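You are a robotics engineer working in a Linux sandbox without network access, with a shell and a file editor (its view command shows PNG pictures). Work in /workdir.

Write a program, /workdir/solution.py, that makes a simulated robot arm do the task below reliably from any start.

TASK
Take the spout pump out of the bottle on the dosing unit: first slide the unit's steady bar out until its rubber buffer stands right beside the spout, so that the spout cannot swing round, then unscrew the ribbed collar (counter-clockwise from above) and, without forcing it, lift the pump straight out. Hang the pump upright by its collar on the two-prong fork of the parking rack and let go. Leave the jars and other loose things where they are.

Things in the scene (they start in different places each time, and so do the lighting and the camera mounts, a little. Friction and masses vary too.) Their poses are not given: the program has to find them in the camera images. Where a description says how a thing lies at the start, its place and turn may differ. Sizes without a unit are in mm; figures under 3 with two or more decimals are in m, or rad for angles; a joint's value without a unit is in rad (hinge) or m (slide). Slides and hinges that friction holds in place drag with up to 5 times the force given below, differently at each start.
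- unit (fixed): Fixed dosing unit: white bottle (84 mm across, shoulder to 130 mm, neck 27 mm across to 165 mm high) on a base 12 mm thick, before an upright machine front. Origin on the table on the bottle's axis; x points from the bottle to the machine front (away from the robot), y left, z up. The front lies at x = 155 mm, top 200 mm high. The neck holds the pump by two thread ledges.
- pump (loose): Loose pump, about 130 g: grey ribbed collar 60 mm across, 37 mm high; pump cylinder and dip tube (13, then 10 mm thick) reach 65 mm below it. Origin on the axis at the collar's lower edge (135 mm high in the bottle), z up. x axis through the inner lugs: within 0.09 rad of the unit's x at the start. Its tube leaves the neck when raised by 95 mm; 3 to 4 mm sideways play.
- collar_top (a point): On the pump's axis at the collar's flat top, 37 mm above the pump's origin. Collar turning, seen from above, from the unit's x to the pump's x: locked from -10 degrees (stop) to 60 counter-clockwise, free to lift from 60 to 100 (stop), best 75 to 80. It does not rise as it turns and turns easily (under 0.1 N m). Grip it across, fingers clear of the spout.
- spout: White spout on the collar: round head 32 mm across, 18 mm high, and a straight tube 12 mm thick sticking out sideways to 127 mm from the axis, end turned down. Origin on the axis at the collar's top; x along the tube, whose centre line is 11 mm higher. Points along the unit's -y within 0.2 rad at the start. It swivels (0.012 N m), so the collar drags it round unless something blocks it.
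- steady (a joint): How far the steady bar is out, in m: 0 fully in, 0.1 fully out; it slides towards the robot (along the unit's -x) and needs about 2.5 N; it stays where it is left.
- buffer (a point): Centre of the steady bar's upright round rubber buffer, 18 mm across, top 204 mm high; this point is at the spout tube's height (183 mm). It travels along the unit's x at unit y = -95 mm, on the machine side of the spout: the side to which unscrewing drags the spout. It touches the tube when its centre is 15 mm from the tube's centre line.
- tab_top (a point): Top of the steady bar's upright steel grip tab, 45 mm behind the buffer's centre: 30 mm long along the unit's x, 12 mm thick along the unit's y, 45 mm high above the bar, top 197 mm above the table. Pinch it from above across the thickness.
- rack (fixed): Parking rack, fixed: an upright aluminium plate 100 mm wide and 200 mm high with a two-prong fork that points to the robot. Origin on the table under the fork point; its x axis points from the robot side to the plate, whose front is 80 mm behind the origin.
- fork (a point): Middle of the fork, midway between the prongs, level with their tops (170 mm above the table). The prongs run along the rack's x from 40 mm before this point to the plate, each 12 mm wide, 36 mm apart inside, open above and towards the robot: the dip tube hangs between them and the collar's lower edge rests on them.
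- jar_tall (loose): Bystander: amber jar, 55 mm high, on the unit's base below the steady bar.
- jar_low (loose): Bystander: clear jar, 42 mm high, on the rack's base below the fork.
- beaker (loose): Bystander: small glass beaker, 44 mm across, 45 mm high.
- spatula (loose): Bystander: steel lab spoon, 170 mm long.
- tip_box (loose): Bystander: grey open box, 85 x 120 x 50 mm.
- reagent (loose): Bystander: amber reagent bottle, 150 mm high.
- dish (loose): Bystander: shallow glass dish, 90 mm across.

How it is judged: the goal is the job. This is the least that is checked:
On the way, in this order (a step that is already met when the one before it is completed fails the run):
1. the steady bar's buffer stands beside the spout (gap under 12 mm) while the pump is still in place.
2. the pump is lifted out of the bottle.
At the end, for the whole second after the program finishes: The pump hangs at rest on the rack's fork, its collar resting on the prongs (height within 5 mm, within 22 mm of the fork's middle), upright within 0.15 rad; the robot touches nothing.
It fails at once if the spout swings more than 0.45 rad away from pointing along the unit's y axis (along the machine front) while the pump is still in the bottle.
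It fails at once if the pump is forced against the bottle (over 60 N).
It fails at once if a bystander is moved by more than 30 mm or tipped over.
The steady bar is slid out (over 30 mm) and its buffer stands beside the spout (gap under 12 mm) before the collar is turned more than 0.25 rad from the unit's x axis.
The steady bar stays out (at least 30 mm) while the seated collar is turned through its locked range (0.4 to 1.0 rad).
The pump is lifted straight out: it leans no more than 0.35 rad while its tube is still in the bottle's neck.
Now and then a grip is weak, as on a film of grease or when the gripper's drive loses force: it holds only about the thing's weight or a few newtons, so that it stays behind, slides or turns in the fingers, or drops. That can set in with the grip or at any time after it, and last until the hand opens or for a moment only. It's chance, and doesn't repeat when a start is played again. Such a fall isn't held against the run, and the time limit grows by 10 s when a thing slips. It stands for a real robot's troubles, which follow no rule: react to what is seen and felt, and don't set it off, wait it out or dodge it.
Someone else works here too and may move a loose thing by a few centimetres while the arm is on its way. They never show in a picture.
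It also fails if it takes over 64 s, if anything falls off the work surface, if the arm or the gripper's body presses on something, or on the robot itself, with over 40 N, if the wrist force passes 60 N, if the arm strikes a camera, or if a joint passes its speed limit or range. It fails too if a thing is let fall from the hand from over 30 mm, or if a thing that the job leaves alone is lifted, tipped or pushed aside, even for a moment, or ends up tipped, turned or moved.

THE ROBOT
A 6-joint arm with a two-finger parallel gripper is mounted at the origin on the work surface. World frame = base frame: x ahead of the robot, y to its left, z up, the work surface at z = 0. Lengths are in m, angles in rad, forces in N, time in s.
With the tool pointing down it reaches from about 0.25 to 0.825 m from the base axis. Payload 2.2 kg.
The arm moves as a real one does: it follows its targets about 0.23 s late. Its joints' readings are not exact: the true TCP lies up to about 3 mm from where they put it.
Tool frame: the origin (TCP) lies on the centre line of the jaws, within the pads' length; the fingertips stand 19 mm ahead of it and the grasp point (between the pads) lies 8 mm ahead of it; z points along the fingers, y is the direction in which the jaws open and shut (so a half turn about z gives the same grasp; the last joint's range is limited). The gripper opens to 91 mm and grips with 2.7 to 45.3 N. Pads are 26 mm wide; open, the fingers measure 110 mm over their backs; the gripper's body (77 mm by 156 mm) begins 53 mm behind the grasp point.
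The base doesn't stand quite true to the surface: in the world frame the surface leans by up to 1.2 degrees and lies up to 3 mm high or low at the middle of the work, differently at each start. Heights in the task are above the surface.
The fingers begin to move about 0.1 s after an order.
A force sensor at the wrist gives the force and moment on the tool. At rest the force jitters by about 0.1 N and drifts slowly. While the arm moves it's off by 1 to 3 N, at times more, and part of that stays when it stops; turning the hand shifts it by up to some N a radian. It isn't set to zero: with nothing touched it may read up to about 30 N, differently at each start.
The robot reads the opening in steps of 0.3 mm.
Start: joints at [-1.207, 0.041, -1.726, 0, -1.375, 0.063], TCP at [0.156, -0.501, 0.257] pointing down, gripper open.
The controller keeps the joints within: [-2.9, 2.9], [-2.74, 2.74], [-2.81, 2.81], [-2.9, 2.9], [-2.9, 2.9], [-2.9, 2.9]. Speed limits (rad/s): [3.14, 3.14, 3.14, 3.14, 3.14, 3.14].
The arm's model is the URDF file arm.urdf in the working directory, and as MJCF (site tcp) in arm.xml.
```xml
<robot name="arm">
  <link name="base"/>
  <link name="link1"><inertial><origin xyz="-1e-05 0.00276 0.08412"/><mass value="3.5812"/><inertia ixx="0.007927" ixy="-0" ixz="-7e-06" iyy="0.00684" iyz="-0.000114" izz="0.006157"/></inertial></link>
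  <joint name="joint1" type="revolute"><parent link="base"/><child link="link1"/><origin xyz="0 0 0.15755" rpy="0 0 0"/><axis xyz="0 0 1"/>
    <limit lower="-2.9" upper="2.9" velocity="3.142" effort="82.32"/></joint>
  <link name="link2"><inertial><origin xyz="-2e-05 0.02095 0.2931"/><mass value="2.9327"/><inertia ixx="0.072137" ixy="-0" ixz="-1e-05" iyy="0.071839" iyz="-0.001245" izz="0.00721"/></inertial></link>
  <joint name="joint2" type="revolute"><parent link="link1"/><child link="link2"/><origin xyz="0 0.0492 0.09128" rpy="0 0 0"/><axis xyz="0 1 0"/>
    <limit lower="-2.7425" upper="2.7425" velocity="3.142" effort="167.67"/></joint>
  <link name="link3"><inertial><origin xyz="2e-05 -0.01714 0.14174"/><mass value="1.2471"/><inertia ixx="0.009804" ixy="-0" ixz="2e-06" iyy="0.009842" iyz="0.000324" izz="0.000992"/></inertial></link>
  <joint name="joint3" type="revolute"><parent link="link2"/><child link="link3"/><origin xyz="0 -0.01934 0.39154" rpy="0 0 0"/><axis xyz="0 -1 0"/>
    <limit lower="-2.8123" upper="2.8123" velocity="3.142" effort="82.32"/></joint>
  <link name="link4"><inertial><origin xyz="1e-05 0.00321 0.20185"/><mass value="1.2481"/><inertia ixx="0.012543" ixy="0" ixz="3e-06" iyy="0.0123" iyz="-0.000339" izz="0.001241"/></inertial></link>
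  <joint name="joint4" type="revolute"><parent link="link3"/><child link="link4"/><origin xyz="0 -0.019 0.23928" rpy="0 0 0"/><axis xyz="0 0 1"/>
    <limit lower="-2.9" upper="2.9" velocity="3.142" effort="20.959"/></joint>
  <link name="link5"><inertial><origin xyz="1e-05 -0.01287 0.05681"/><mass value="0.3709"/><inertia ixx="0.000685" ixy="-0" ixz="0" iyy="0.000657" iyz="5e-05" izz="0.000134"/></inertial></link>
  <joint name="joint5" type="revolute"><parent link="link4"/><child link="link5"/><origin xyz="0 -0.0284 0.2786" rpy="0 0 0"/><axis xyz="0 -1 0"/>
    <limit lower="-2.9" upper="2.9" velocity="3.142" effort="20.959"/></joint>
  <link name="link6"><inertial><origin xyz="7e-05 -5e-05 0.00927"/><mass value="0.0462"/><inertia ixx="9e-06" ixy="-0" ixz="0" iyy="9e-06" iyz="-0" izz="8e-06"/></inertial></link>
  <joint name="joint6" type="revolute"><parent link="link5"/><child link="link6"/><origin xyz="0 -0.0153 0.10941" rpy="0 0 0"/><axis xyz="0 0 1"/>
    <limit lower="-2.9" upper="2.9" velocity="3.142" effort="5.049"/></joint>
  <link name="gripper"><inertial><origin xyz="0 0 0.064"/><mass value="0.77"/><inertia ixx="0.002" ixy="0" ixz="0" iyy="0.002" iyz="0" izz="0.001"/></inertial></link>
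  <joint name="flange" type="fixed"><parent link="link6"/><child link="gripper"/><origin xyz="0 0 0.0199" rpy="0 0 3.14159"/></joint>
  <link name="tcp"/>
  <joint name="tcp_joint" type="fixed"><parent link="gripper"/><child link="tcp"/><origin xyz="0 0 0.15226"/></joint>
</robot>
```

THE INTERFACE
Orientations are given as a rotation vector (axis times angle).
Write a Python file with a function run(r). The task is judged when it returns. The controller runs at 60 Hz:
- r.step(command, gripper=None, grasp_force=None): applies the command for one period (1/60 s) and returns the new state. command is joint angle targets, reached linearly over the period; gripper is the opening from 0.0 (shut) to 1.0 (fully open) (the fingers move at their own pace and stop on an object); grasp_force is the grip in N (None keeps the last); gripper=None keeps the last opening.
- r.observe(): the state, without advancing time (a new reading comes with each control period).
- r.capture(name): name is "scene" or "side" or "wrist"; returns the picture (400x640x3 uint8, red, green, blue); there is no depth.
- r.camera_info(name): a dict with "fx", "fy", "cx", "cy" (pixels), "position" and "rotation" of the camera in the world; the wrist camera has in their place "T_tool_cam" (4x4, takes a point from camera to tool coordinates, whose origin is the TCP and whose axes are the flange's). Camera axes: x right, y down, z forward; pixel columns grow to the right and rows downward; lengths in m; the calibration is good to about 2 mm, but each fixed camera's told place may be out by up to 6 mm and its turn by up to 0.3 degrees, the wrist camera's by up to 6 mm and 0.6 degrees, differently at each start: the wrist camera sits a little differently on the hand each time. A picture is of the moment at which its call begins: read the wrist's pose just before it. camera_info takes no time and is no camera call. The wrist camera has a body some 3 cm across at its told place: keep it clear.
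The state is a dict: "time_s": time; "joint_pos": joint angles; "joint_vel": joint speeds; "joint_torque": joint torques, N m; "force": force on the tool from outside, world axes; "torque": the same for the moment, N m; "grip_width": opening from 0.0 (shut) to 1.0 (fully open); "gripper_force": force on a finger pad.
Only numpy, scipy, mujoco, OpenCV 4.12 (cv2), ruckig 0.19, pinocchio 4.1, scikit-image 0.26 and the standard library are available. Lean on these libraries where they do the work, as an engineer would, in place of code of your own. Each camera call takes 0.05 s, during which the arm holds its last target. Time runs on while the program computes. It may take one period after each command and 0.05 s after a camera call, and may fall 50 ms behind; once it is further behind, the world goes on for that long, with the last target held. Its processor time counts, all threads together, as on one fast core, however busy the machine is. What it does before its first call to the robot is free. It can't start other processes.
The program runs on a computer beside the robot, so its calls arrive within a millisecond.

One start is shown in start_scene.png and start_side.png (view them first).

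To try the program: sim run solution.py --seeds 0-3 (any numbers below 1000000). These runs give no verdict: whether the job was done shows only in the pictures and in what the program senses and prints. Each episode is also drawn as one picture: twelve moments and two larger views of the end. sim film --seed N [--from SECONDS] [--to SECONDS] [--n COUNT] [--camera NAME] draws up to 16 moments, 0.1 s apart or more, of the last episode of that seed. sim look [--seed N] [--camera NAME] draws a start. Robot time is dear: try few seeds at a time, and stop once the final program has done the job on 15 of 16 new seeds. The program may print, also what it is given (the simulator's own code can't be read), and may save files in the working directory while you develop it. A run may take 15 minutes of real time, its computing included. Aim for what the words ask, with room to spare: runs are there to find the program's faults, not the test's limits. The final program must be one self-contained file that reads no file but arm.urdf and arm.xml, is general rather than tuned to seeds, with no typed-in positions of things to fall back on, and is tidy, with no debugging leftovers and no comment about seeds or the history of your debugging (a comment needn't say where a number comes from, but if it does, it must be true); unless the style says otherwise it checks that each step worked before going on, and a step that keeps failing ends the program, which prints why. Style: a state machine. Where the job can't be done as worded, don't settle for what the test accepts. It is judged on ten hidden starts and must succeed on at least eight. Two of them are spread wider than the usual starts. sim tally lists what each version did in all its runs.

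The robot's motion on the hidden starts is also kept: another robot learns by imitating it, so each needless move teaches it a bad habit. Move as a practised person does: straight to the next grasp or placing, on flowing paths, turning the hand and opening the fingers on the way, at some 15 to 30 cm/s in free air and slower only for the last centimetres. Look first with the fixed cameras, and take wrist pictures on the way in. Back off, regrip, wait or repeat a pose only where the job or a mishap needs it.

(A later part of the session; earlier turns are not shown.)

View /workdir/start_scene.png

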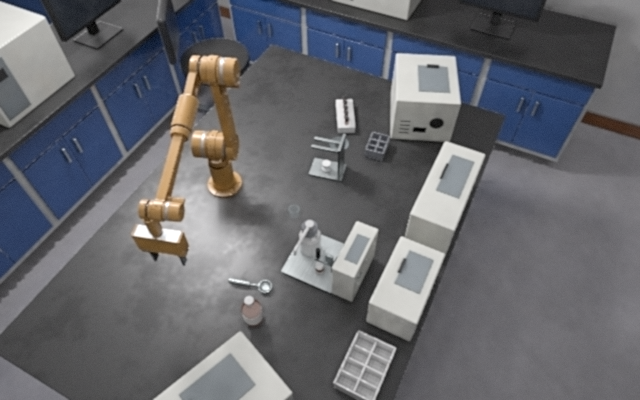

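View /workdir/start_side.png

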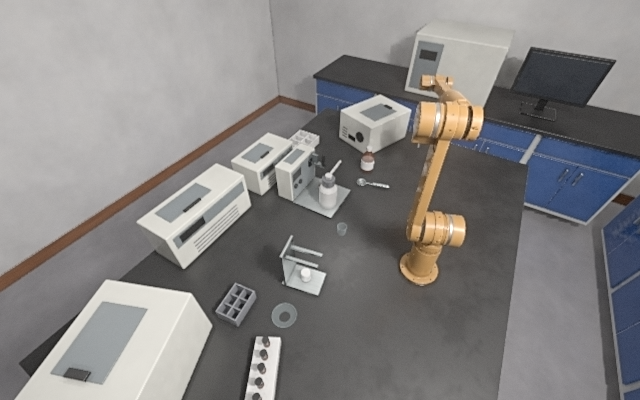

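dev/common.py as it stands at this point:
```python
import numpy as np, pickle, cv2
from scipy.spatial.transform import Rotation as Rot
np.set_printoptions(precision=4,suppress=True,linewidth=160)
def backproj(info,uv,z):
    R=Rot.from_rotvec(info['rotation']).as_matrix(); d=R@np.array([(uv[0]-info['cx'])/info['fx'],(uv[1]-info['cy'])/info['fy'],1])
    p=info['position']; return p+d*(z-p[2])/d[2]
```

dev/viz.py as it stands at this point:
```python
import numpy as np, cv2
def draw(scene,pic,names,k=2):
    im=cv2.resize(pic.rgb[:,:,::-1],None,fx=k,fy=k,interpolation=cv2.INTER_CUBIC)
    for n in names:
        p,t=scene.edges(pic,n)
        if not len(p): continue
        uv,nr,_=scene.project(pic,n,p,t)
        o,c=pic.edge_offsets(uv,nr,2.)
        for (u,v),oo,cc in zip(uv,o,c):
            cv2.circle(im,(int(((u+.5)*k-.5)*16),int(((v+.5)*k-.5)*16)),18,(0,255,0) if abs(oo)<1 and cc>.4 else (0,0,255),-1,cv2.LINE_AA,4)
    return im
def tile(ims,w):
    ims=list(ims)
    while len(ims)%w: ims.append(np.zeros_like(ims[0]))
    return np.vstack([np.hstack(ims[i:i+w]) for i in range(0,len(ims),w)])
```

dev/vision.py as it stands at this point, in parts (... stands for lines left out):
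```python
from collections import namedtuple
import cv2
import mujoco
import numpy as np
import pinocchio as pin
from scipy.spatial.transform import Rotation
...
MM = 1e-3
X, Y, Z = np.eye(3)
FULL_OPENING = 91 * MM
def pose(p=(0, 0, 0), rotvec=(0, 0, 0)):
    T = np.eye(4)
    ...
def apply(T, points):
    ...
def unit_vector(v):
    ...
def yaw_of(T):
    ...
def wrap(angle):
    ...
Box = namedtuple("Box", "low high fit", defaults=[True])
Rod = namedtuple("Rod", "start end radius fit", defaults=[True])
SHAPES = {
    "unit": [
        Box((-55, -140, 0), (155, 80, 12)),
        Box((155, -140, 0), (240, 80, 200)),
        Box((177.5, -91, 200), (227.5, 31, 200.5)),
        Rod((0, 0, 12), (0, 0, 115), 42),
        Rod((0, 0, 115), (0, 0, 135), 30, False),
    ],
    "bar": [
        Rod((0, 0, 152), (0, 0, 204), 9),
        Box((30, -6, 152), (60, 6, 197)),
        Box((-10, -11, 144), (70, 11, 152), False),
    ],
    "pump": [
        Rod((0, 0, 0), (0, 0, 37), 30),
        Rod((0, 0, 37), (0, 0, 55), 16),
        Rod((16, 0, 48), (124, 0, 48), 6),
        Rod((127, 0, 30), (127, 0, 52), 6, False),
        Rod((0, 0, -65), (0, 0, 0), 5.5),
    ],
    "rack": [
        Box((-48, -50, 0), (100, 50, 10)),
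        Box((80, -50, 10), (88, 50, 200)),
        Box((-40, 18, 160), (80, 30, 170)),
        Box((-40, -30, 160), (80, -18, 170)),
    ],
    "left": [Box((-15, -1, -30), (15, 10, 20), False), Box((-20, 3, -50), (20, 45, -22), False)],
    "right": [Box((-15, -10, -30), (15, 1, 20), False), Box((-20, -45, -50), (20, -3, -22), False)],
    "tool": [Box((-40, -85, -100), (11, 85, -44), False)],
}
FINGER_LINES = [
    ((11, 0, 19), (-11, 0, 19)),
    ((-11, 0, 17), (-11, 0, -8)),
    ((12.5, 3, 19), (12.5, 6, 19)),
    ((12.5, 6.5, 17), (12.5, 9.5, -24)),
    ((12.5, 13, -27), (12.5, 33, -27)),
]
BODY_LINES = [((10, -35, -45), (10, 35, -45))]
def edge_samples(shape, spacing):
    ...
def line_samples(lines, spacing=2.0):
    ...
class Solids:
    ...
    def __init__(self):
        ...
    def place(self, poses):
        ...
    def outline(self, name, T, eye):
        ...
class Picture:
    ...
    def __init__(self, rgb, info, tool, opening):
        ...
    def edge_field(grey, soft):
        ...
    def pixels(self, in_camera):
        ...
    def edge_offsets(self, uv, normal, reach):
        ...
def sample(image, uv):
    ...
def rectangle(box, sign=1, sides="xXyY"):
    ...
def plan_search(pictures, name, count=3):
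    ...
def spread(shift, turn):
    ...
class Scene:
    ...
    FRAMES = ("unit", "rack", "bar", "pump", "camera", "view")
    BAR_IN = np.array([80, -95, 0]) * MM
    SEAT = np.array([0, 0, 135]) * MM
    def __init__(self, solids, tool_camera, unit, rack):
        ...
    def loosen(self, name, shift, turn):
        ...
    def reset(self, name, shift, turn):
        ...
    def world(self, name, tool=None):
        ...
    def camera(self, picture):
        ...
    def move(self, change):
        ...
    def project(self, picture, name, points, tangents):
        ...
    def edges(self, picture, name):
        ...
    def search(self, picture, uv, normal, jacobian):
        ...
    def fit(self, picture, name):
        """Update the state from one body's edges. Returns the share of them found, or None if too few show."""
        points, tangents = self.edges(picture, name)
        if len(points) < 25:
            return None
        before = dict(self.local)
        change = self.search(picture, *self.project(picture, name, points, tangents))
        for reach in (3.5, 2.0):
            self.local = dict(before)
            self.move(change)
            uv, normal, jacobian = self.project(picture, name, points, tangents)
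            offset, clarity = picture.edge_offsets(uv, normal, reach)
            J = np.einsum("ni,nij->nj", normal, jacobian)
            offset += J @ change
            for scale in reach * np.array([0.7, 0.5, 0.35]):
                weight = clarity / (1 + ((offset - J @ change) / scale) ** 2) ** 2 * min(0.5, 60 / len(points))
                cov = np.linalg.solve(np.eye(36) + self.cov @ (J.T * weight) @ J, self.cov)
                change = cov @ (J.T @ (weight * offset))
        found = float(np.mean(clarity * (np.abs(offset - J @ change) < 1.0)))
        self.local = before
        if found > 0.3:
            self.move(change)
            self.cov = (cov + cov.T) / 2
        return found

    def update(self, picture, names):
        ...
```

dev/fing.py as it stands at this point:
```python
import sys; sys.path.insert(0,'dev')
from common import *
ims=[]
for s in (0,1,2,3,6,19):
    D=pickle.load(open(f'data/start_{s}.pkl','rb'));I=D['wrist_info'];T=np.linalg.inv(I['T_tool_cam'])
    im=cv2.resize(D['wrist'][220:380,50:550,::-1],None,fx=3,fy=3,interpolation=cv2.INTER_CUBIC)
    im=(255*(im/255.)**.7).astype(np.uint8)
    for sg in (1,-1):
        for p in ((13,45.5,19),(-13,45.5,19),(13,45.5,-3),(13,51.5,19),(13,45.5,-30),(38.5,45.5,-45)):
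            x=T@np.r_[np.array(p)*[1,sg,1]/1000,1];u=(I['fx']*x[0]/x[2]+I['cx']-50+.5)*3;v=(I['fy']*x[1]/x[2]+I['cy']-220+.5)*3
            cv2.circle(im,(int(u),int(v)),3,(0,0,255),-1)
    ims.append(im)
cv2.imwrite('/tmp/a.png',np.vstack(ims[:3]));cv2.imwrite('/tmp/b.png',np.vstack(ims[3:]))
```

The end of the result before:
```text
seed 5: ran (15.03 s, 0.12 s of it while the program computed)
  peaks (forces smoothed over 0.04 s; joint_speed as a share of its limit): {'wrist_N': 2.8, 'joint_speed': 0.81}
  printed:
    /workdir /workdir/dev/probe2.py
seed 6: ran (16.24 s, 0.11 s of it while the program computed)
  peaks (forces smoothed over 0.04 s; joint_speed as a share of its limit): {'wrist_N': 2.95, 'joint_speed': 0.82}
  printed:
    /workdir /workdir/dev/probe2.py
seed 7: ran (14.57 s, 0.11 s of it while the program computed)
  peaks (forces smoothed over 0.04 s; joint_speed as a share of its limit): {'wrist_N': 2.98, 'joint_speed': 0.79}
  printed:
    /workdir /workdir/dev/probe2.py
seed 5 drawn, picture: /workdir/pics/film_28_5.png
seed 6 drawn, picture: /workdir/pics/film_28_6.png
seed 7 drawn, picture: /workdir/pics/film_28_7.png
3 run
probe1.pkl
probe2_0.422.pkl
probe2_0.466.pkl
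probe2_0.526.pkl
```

```bash
cd /workdir; cat > dev/batch.py <<'E'
import sys,time,glob; sys.path.insert(0,'dev')
from common import *
import vision as V
from vision import *
from viz import *
import scipy.linalg as sl
m=pin.buildModelFromUrdf('arm.urdf'); d=m.createData(); F=m.getFrameId('tcp')
def fk(q):
    pin.framesForwardKinematics(m,d,q); return d.oMf[F].homogeneous.copy()
NAMES=['unit','rack','pump','bar']
SP=[]
for n in NAMES:
    for i,s in enumerate(SHAPES[n]):
        if not s.fit: continue
        if isinstance(s,Box): SP+=[(n,i,f,k) for f in('low','high') for k in range(3)]
        else:
            ax=int(np.abs(np.subtract(s.end,s.start)).argmax())
            SP+=[(n,i,'radius',ax),(n,i,'start',ax),(n,i,'end',ax)]
def dshape(par,p):
    n,i,f,k=par;s=SHAPES[n][i];p=p/MM;D=np.zeros_like(p)
    if isinstance(s,Box):
        on=((p>np.array(s.low)-1e-6)&(p<np.array(s.high)+1e-6)).all(1)&(np.abs(p[:,k]-getattr(s,f)[k])<1e-6);D[on,k]=1
    else:
        r=p-s.start;r[:,k]=0;on=(np.abs(np.linalg.norm(r,axis=1)-s.radius)<1e-6)&(p[:,k]>s.start[k]-1e-6)&(p[:,k]<s.end[k]+1e-6)
        if f=='radius': D[on]=unit_vector(r[on])
        else: D[on&(np.abs(p[:,k]-getattr(s,f)[k])<1e-6),k]=1
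    return D*MM
runs=[]
for fn in sorted(glob.glob('data/probe[12]*.pkl')):
    out,log=pickle.load(open(fn,'rb'))
    P=[Picture(o['img'],o['info'],o['T'],o['state']['grip_width']*FULL_OPENING) for o in out]
    for p,o in zip(P,out): p.q=o['state']['joint_pos'];p.view=np.zeros(6);p.f0=p.focal.copy();p.c0=p.centre.copy()
    u=plan_search(P[:2],'unit')[0];k=plan_search(P[:2],'rack')[0]
    S=Scene(Solids(),out[2]['info']['T_tool_cam'],u[1:],k[1:]);S.cov0=S.cov.copy();S.acc=np.zeros(36);S.dq=np.zeros(6);S.told=S.local['camera'].copy()
    for p in P: S.update(p,NAMES)
    S.acc[24:30]=pin.log6(np.linalg.inv(S.told)@S.local['camera']).vector
    S.intr=np.zeros(3)
    runs.append((S,P[3:]))
ds=np.zeros(len(SP));k1=0
FIX={('unit',1,'high',2):.5,('unit',0,'high',2):.3,('unit',1,'low',0):.5,('pump',0,'end',2):.2,('pump',1,'end',2):.3,('bar',0,'end',2):.3,('rack',2,'high',2):.3,('rack',3,'high',2):.3,('rack',1,'high',2):.3,('rack',1,'low',0):.3,('rack',2,'low',0):.5,('rack',3,'low',0):.5,('bar',1,'high',2):.3}
for it,reach in enumerate((6,5,4,3,3,2.5,2.5,2,2,2)):
    n0=len(SP)+1;N=n0+sum(39+6*len(P) for S,P in runs);H=np.zeros((N,N));g=np.zeros(N);o=n0;res=[];sol=Solids()
    pr=np.array([1/FIX.get(p,4.)**2 for p in SP]);H[range(len(SP)),range(len(SP))]+=pr;g[:len(SP)]-=pr*ds;H[n0-1,n0-1]+=1
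    for S,P in runs:
        S.solids=sol
        C=S.cov0[:30,:30]+np.eye(30)*1e-12;C[:12,:12]+=np.eye(12)*.003**2;I=np.linalg.inv(C);H[o:o+30,o:o+30]+=I;g[o+24:o+30]-=I[24:,24:]@S.acc[24:30]
        g[o+18:o+21]-=np.diag(I)[18:21]*(S.local['pump'][:3,:3].T@(S.local['pump'][:3,3]-S.SEAT))
        H[o+30:o+36,o+30:o+36]+=np.eye(6)/.002**2;g[o+30:o+36]-=S.dq/.002**2
        H[o+36:o+39,o+36:o+39]+=np.eye(3)/3.**2;g[o+36:o+39]-=S.intr/9
        for j,p in enumerate(P):
            p.tool=fk(p.q+S.dq);Jq=pin.computeFrameJacobian(m,d,p.q,F,pin.LOCAL);S.local['view']=pose(p.view[:3],p.view[3:]);p.focal=p.f0+S.intr[0];p.centre=p.c0+S.intr[1:]
            v=o+39+6*j;I=1/np.r_[[.0002]*3,[.0004]*3]**2;H[v:v+6,v:v+6]+=np.diag(I);g[v:v+6]-=I*p.view
            for n in NAMES:
                pts,t=S.edges(p,n)
                if len(pts)<10: continue
                uv,nr,J2=S.project(p,n,pts,t);J=np.einsum('ni,nij->nj',nr,J2)
                xy=(uv-p.centre)/p.focal;dk=xy*(xy**2).sum(1)[:,None]*p.focal
                off,cl=p.edge_offsets(uv+k1*dk,nr,reach);w=cl/(1+(off/(reach*.45))**2)**2*2;res+=list(off[cl>.5])
                A=np.zeros((len(pts),N));A[:,o:o+30]=J[:,:30];A[:,v:v+6]=J[:,30:];A[:,o+30:o+36]=J[:,30:]@Jq
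                A[:,o+36]=(xy*nr).sum(1);A[:,o+37:o+39]=nr;A[:,n0-1]=(dk*nr).sum(1)
                for a,par in enumerate(SP):
                    if par[0]==n: A[:,a]=(J[:,S.slot[n]][:,:3]*dshape(par,pts)).sum(1)
                H+=(A.T*w)@A;g+=A.T@(w*off)
        o+=39+6*len(P)
    x=np.linalg.solve(H,g);sd=np.sqrt(np.diag(np.linalg.inv(H)));ds+=x[:len(SP)];k1+=x[n0-1];o=n0
    for (n,i,f,k),dx in zip(SP,x):
        s=SHAPES[n][i]
        if f=='radius': s=s._replace(radius=s.radius+dx)
        else: a=list(getattr(s,f));a[k]+=dx;s=s._replace(**{f:tuple(a)})
        SHAPES[n][i]=s
    for S,P in runs:
        c=np.r_[x[o:o+30],np.zeros(6)];S.move(c);S.acc+=c;S.dq+=x[o+30:o+36];S.intr+=x[o+36:o+39]
        for j,p in enumerate(P): p.view+=x[o+39+6*j:o+45+6*j]
        o+=39+6*len(P)
    print(it,np.median(np.abs(res)).round(3),round(k1,4))
for n in NAMES:
    for s in SHAPES[n]: print(n,[np.round(v,1).tolist() for v in s[:-1]])
print([(p,round(s,1)) for p,s in zip(SP,sd) if s>1])
for S,P in runs:
    print('cam',S.acc[24:27]*1000,np.degrees(S.acc[27:30]),'dq',S.dq*1000,'intr',S.intr,'bar',S.local['bar'][0,3].round(4),'pump',S.local['pump'][:3,3]*1000, 'view',np.std([p.view for p in P],0)*1000)
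    print('   unit',S.local['unit'][:3,3],S.local['unit'][:3,2],'rack',S.local['rack'][:3,3],S.local['rack'][:3,2])
pickle.dump([(S.local['camera'],S.intr,[(p.rgb,p.opening) for p in P]) for S,P in runs],open('data/batch.pkl','wb'))
S,P=runs[1];ims=[]
for p in P: S.local['view']=pose(p.view[:3],p.view[3:]);ims.append(draw(S,p,NAMES)[:,200:1100])
cv2.imwrite('/tmp/a.png',tile([ims[i] for i in (0,1,4,5)],2));cv2.imwrite('/tmp/b.png',tile([ims[i] for i in (2,7,8,9)],2))
E
python dev/batch.py
```

View /tmp/a.png

View /tmp/b.png

```text
0 0.888 -0.0007
1 0.519 -0.0005
2 0.436 -0.0005
3 0.392 -0.0003
4 0.366 -0.0
5 0.347 0.0001
6 0.338 0.0
7 0.329 -0.0
8 0.327 -0.0
9 0.325 0.0
unit [[-60.9, -141.0, 6.6], [153.6, 80.7, 11.8]]
unit [[155.6, -139.6, 1.0], [240.6, 80.0, 198.3]]
unit [[178.8, -89.8, 200.8], [228.5, 30.4, 200.8]]
unit [[0.0, 0.0, 12.0], [0.0, 0.0, 112.0], 42.0]
unit [[0, 0, 115], [0, 0, 135], 30]
rack [[-51.0, -50.6, 3.1], [100.6, 50.9, 10.7]]
rack [[80.1, -49.9, 10.0], [89.7, 49.2, 200.0]]
rack [[-40.3, 18.1, 160.7], [80.0, 30.0, 170.1]]
rack [[-40.1, -29.8, 160.5], [80.0, -18.0, 169.9]]
pump [[0.0, 0.0, 3.2], [0.0, 0.0, 36.9], 29.9]
pump [[0.0, 0.0, 37.0], [0.0, 0.0, 54.2], 15.9]
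pump [[16.0, 0.0, 48.0], [126.5, 0.0, 48.0], 6.3]
pump [[127, 0, 30], [127, 0, 52], 6]
pump [[0.0, 0.0, -65.0], [0.0, 0.0, 0.0], 5.5]
bar [[0.0, 0.0, 152.0], [0.0, 0.0, 203.5], 8.1]
bar [[31.2, -6.0, 152.0], [60.1, 5.8, 196.5]]
bar [[-10, -11, 144], [70, 11, 152]]
[(('unit', 3, 'start', 2), np.float64(4.0)), (('rack', 0, 'low', 1), np.float64(1.3)), (('rack', 0, 'high', 1), np.float64(1.3)), (('rack', 1, 'low', 1), np.float64(1.3)), (('rack', 1, 'low', 2), np.float64(4.0)), (('rack', 1, 'high', 1), np.float64(1.3)), (('rack', 2, 'low', 1), np.float64(1.3)), (('rack', 2, 'high', 0), np.float64(4.0)), (('rack', 2, 'high', 1), np.float64(1.3)), (('rack', 3, 'low', 1), np.float64(1.3)), (('rack', 3, 'high', 0), np.float64(4.0)), (('rack', 3, 'high', 1), np.float64(1.3)), (('pump', 1, 'start', 2), np.float64(4.0)), (('pump', 4, 'radius', 2), np.float64(4.0)), (('pump', 4, 'start', 2), np.float64(4.0)), (('pump', 4, 'end', 2), np.float64(4.0)), (('bar', 0, 'start', 2), np.float64(4.0)), (('bar', 1, 'low', 2), np.float64(4.0))]
cam [ 2.7941 -0.9601  0.5813] [-0.3463  0.0179  0.1955] dq [ 0.0083  2.4064  1.7807 -1.2176  1.8004  0.4414] intr [-1.1949 -0.0935 -0.4022] bar 0.0813 pump [  0.2187  -0.2383 135.5186] view [0.0459 0.096  0.1405 0.1092 0.1358 0.1282]
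   unit [ 0.4559 -0.1574 -0.0016] [-0.0163 -0.009   0.9998] rack [0.5037 0.3211 0.0052] [-0.0153 -0.0099  0.9998]
cam [-1.334   6.131  -1.0076] [-0.129  -0.0509  0.3634] dq [-0.0097  2.3583  1.0199 -1.2593  2.1841  0.7069] intr [-0.7866  0.3225  0.5244] bar 0.0801 pump [  0.2943  -0.256  135.3424] view [0.0992 0.0665 0.0796 0.1236 0.1045 0.1923]
   unit [ 0.4296 -0.0731 -0.0029] [-0.0036 -0.0183  0.9998] rack [0.441  0.2653 0.0042] [-0.0033 -0.0171  0.9998]
cam [2.3114 1.763  1.217 ] [ 0.3305 -0.223   0.6929] dq [-0.0056  2.3716  2.1051 -0.0813  3.0818  1.5049] intr [-0.5937  0.1081  0.0516] bar 0.0819 pump [ -0.4624  -0.1144 135.6546] view [0.1261 0.0827 0.1087 0.0993 0.1387 0.2113]
   unit [ 0.4728 -0.0592  0.0008] [-0.0128 -0.0167  0.9998] rack [0.5156 0.1076 0.0047] [-0.0113 -0.0161  0.9998]
cam [-1.8251  0.2625  2.5955] [ 0.4209 -0.0069  0.6849] dq [-0.0087  1.6722 -1.2948 -0.7371  3.4012  1.2313] intr [ 0.5895 -0.3021 -1.8469] bar 0.0813 pump [  0.455    0.0165 135.2756] view [0.1251 0.18   0.1337 0.1034 0.0982 0.2195]
   unit [0.531  0.2515 0.0014] [ 0.0103 -0.0043  0.9999] rack [ 0.4293 -0.2224  0.0019] [ 0.0162 -0.0023  0.9999]
```

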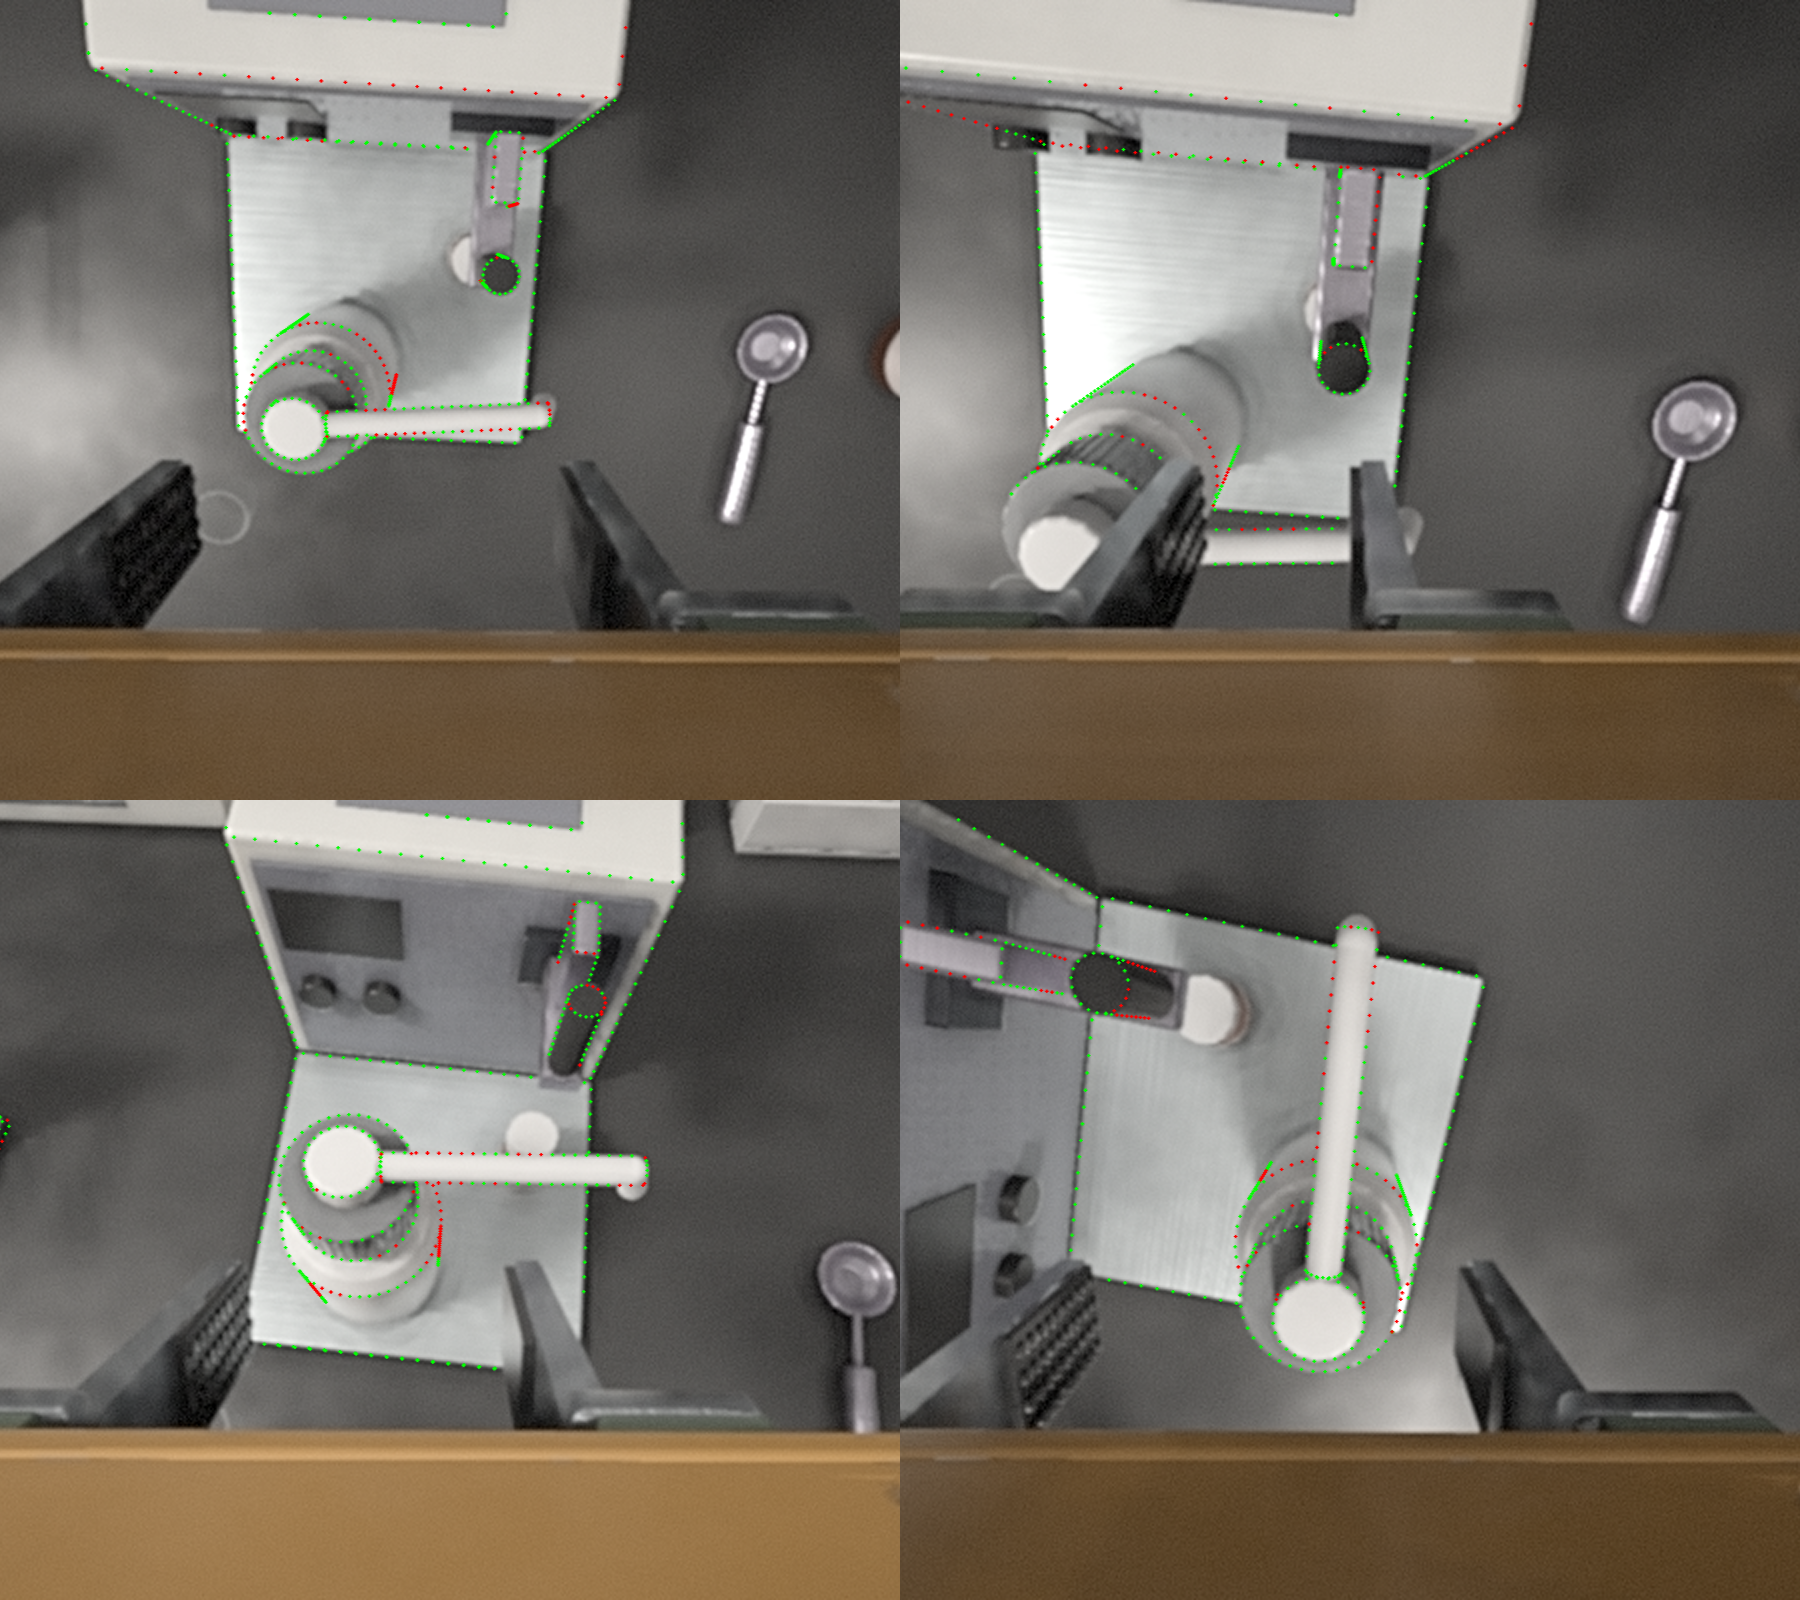

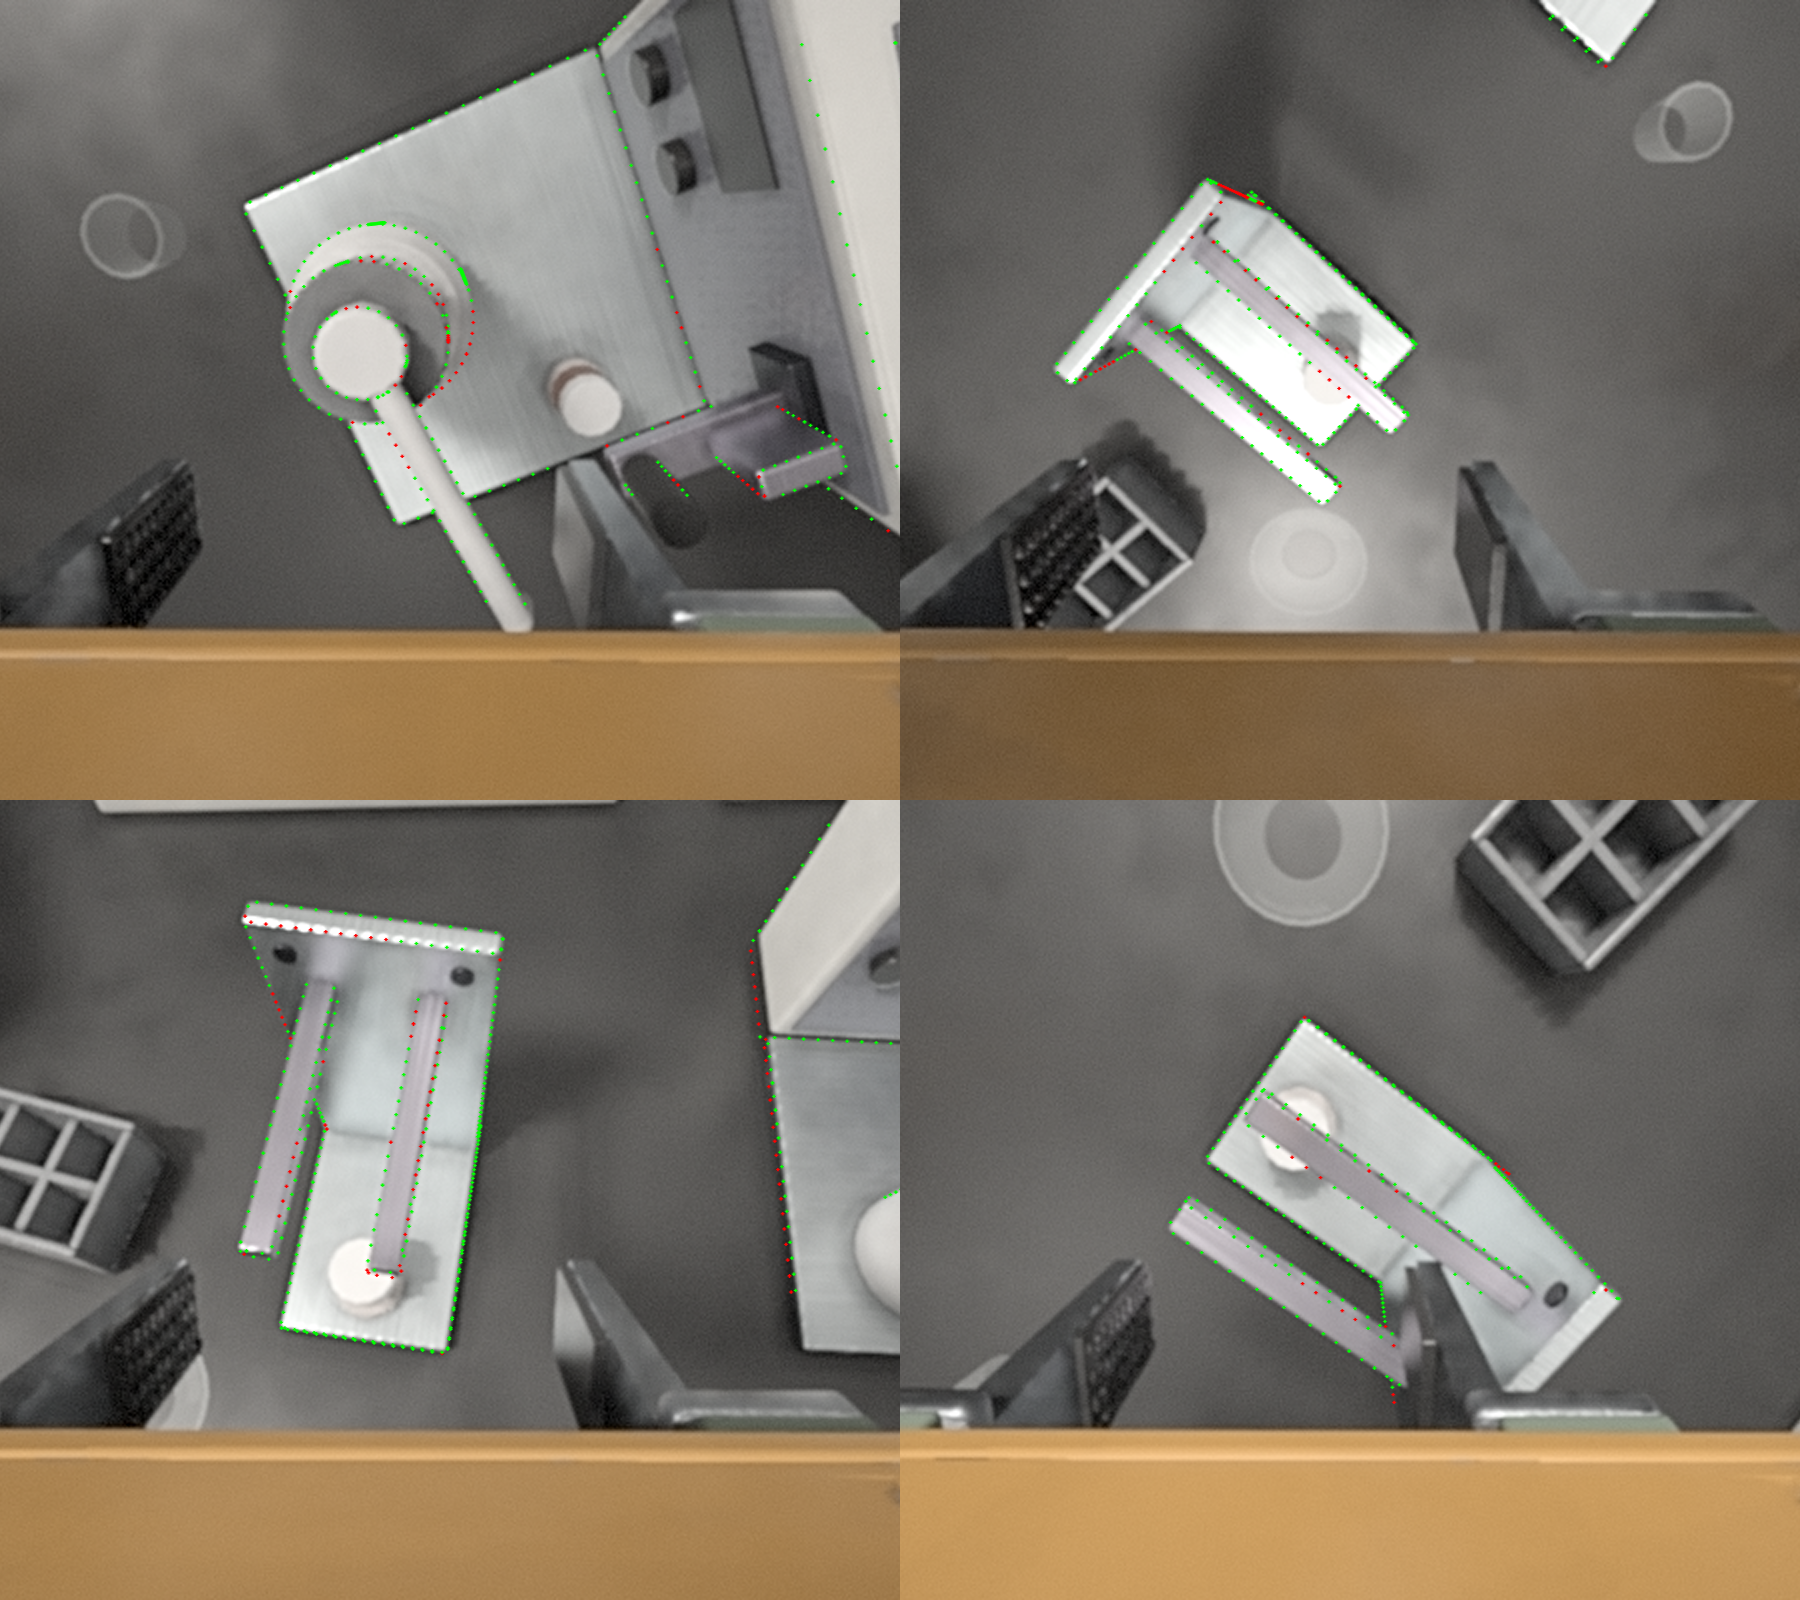

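```bash
cd /workdir; cat > dev/fing2.py <<'E'
import sys; sys.path.insert(0,'dev')
from common import *
from vision import *
from viz import tile
from scipy.optimize import least_squares
B=pickle.load(open('data/batch.pkl','rb'));info=pickle.load(open('data/start_0.pkl','rb'))['wrist_info']
p0=Picture(B[0][2][0][0],info,np.eye(4),0)
def proj(C,P): return p0.pixels(apply(np.linalg.inv(C),P*MM))
def tri(r,l):
    uv=(np.array([r,l])-(0,960)+.5)/3-.5+(50,220)
    f=lambda p:(proj(B[0][0],np.array([p+[0,45.5,0],(p+[0,45.5,0])*[1,-1,1]]))-uv).ravel()
    s=least_squares(f,np.array([10.,0,10]));return s.x
A=tri((963,1040),(408,1040));Bk=tri((957,1165),(422,1160));C=tri((995,1315),(300,1318));D=tri((980,1027),(395,1027));E=tri((1010,1027),(365,1027));Fp=tri((1145,1257),(85,1255))
print(A,Bk,C,D,E,Fp)
L=np.array([[A,Bk],[Bk,C],[D,E],[E,Fp],[Fp+[0,2,0],Fp+[0,20,0]],[[19.5,-25,-45],[19.5,25,-45]]]);L0=L.copy()
pics=[(Cm,Picture(rgb,info,np.eye(4),o)) for Cm,intr,P in B for rgb,o in P]
def pts(l,k,o,sg):
    p=np.linspace(l[0],l[1],12)[1:-1]+([0,o/MM/2,0] if k<5 else 0);return p*[1,sg,1]
for k in range(6):
  for reach in (8 if k==5 else 4,4,3,2,2):
    M=[]
    for Cm,p in pics:
        for sg in (1,-1):
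            uv=proj(Cm,pts(L[k],k,p.opening,sg));n=unit_vector(uv[-1]-uv[0])[::-1]*[-1,1];ok=(uv[:,0]>6)
            off,cl=p.edge_offsets(uv,np.tile(n,(len(uv),1)),reach);M.append((Cm,p.opening,sg,uv+off[:,None]*n,n,cl*ok))
    f=lambda x:np.r_[np.concatenate([(proj(Cm,pts(x.reshape(2,3),k,o,sg))-t)@n*w for Cm,o,sg,t,n,w in M]),(x-L0[k].ravel())*.7]
    s=least_squares(f,L[k].ravel(),loss='cauchy',f_scale=.7);L[k]=s.x.reshape(2,3)
  r=s.fun[:-6].reshape(4,-1,2,10)
  print(k,L[k].round(1).tolist(),np.median(r,axis=(1,3)).round(2).tolist(),np.mean([m[5] for m in M]).round(2))
ims=[]
for Cm,p in [pics[i] for i in (0,11,20,34)]:
    im=cv2.resize(p.rgb[200:380,50:550,::-1],None,fx=3,fy=3,interpolation=cv2.INTER_CUBIC)
    for k in range(6):
        for sg in (1,-1):
            for u,v in (proj(Cm,pts(L[k],k,p.opening,sg))-(50,200)+.5)*3: cv2.circle(im,(int(u),int(v)),2,(0,0,255),-1)
    ims.append(im)
cv2.imwrite('/tmp/a.png',np.vstack(ims))
E
python dev/fing2.py
```

View /tmp/a.png

```text
[11.3873  0.5007 17.8028] [-10.4807   0.0903  16.2034] [ -8.0295  -0.9811 -25.8701] [12.4845  3.7451 20.7388] [12.4893  8.7918 20.7272] [ 11.5584  11.5918 -40.8211]
0 [[11.4, 0.6, 17.7], [-10.4, -0.4, 14.4]] [[-0.14, 0.28], [-0.09, 0.05], [-0.1, -0.12], [-0.04, -1.15]] 0.84
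1 [[-9.2, -0.7, 16.2], [-9.8, -0.4, -25.9]] [[-0.2, -0.03], [-0.31, -0.02], [-0.07, 0.08], [0.2, 0.0]] 0.76
2 [[11.4, 3.2, 20.7], [6.7, 8.4, 34.4]] [[0.02, 0.47], [0.02, -0.05], [0.15, 0.09], [0.03, -0.26]] 0.79
3 [[13.0, 8.9, 20.7], [13.1, 10.9, -40.8]] [[-0.14, -0.36], [-0.56, 0.32], [-0.11, -0.5], [0.32, 0.0]] 0.76
4 [[13.2, 13.7, -43.2], [11.7, 31.6, -40.7]] [[-0.2, 0.04], [-0.0, -0.02], [-0.7, -0.62], [-0.5, -0.61]] 0.68
5 [[20.2, -25.0, -44.9], [20.2, 25.0, -44.9]] [[-0.0, 0.0], [0.0, 0.0], [-0.01, 0.01], [-0.0, 0.0]] 0.2
```

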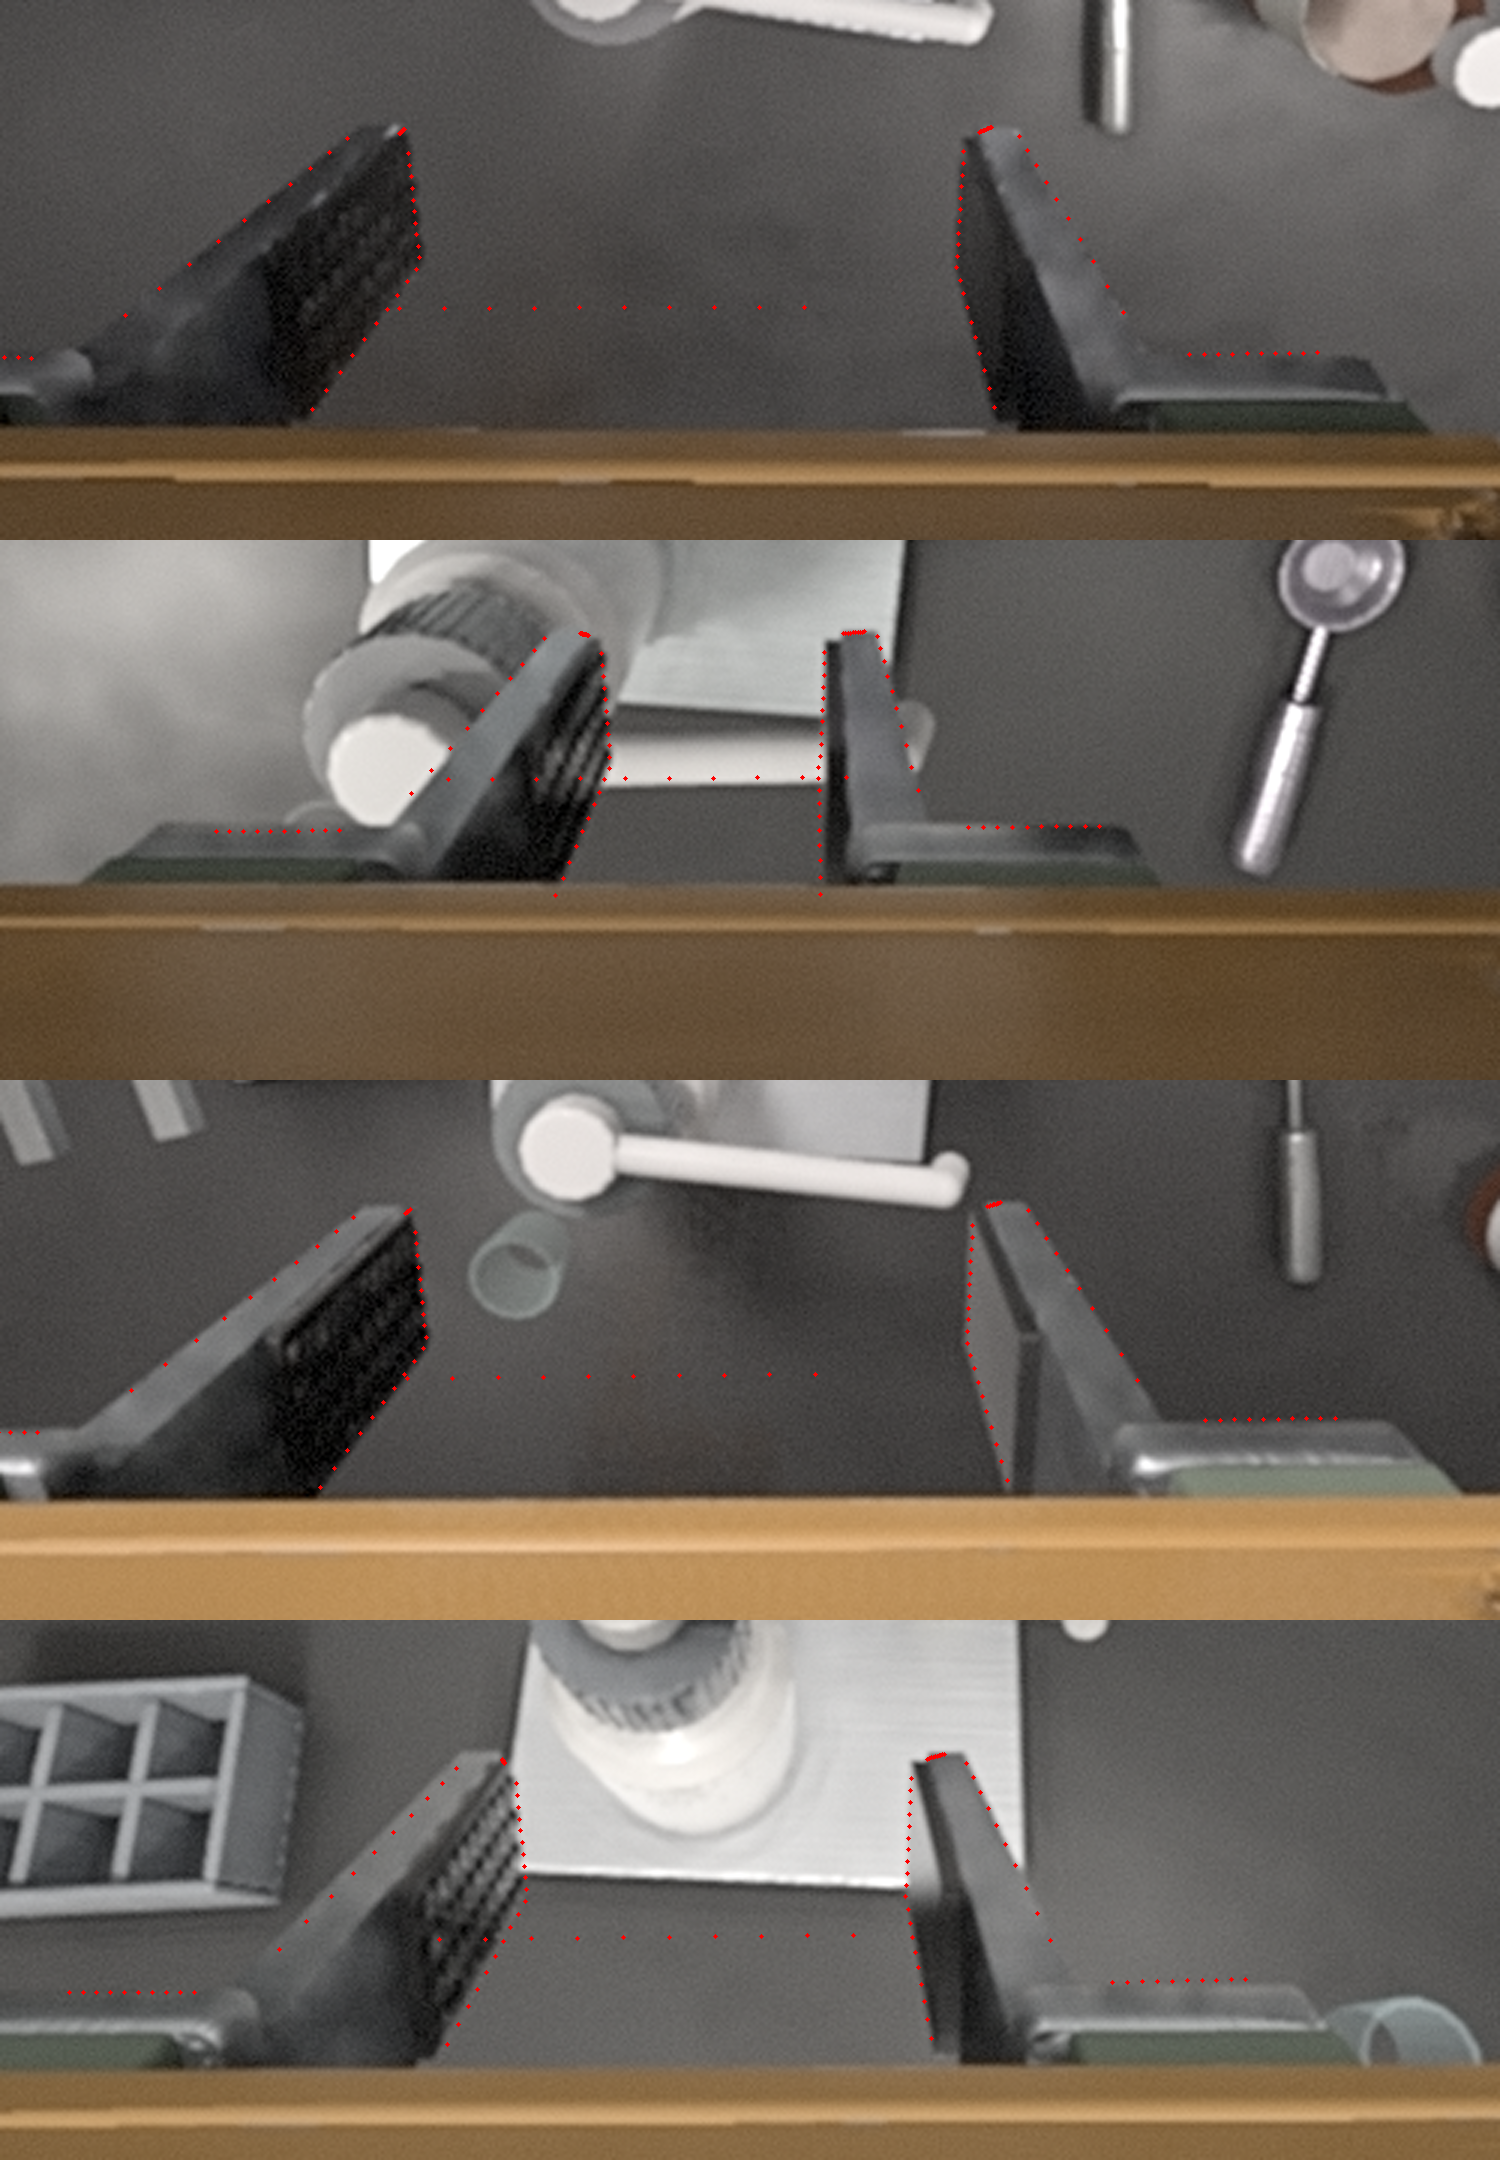

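```bash
cd /workdir; cat >> dev/fing2.py <<'E'
rows=[]
for Cm,intr,P in B:
    im=np.median([rgb[:,:,0].astype(float)-rgb[:,:,2] for rgb,o in P],0);g=np.median([cv2.cvtColor(rgb,cv2.COLOR_RGB2GRAY).astype(float) for rgb,o in P],0)
    for u in (180,220,260,300,340,380):
        c=im[300:380,u-5:u+5].mean(1);k=np.argmax(c>20);top=c[k+3:k+6].mean();lo=c[k-6:k-3].mean();k=np.argmax(c>(top+lo)/2);v=300+k-(c[k]-(top+lo)/2)/(c[k]-c[k-1])
        rows.append((Cm,u,v))
def f(x):
    r=[]
    for Cm,u,v in rows:
        uv=proj(Cm,np.array([[x[0],-20,x[1]],[x[0],30,x[1]]]));r.append(np.interp(u,[-1000,1000],np.polyval(np.polyfit(uv[:,0],uv[:,1],1),[-1000,1000]))-v)
    return r
s=least_squares(f,[38,-85]);print(s.x,np.reshape(s.fun,(4,6)),[round(r[2],1) for r in rows])
E
python dev/fing2.py | tail -5
```

```text
5 [[20.2, -25.0, -44.9], [20.2, 25.0, -44.9]] [[-0.0, 0.0], [0.0, 0.0], [-0.01, 0.01], [-0.0, 0.0]] 0.2
[ 19.8946 -63.1159] [[ 1.8454  1.4074  1.0054  0.6568  0.3879  0.0773]
 [ 1.1125  0.5828  0.2685  0.0221 -0.2353 -0.7308]
 [ 0.2291 -0.2251 -0.5617 -0.4912 -0.6572 -0.8087]
 [ 0.1071 -0.2129 -0.597  -0.6722 -1.0471 -1.262 ]] [np.float64(342.6), np.float64(342.9), np.float64(343.2), np.float64(343.4), np.float64(343.6), np.float64(343.7), np.float64(314.5), np.float64(314.8), np.float64(314.9), np.float64(314.9), np.float64(315.0), np.float64(315.2), np.float64(339.7), np.float64(339.7), np.float64(339.7), np.float64(339.2), np.float64(339.0), np.float64(338.7), np.float64(349.3), np.float64(349.2), np.float64(349.1), np.float64(348.8), np.float64(348.7), np.float64(348.4)]
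```

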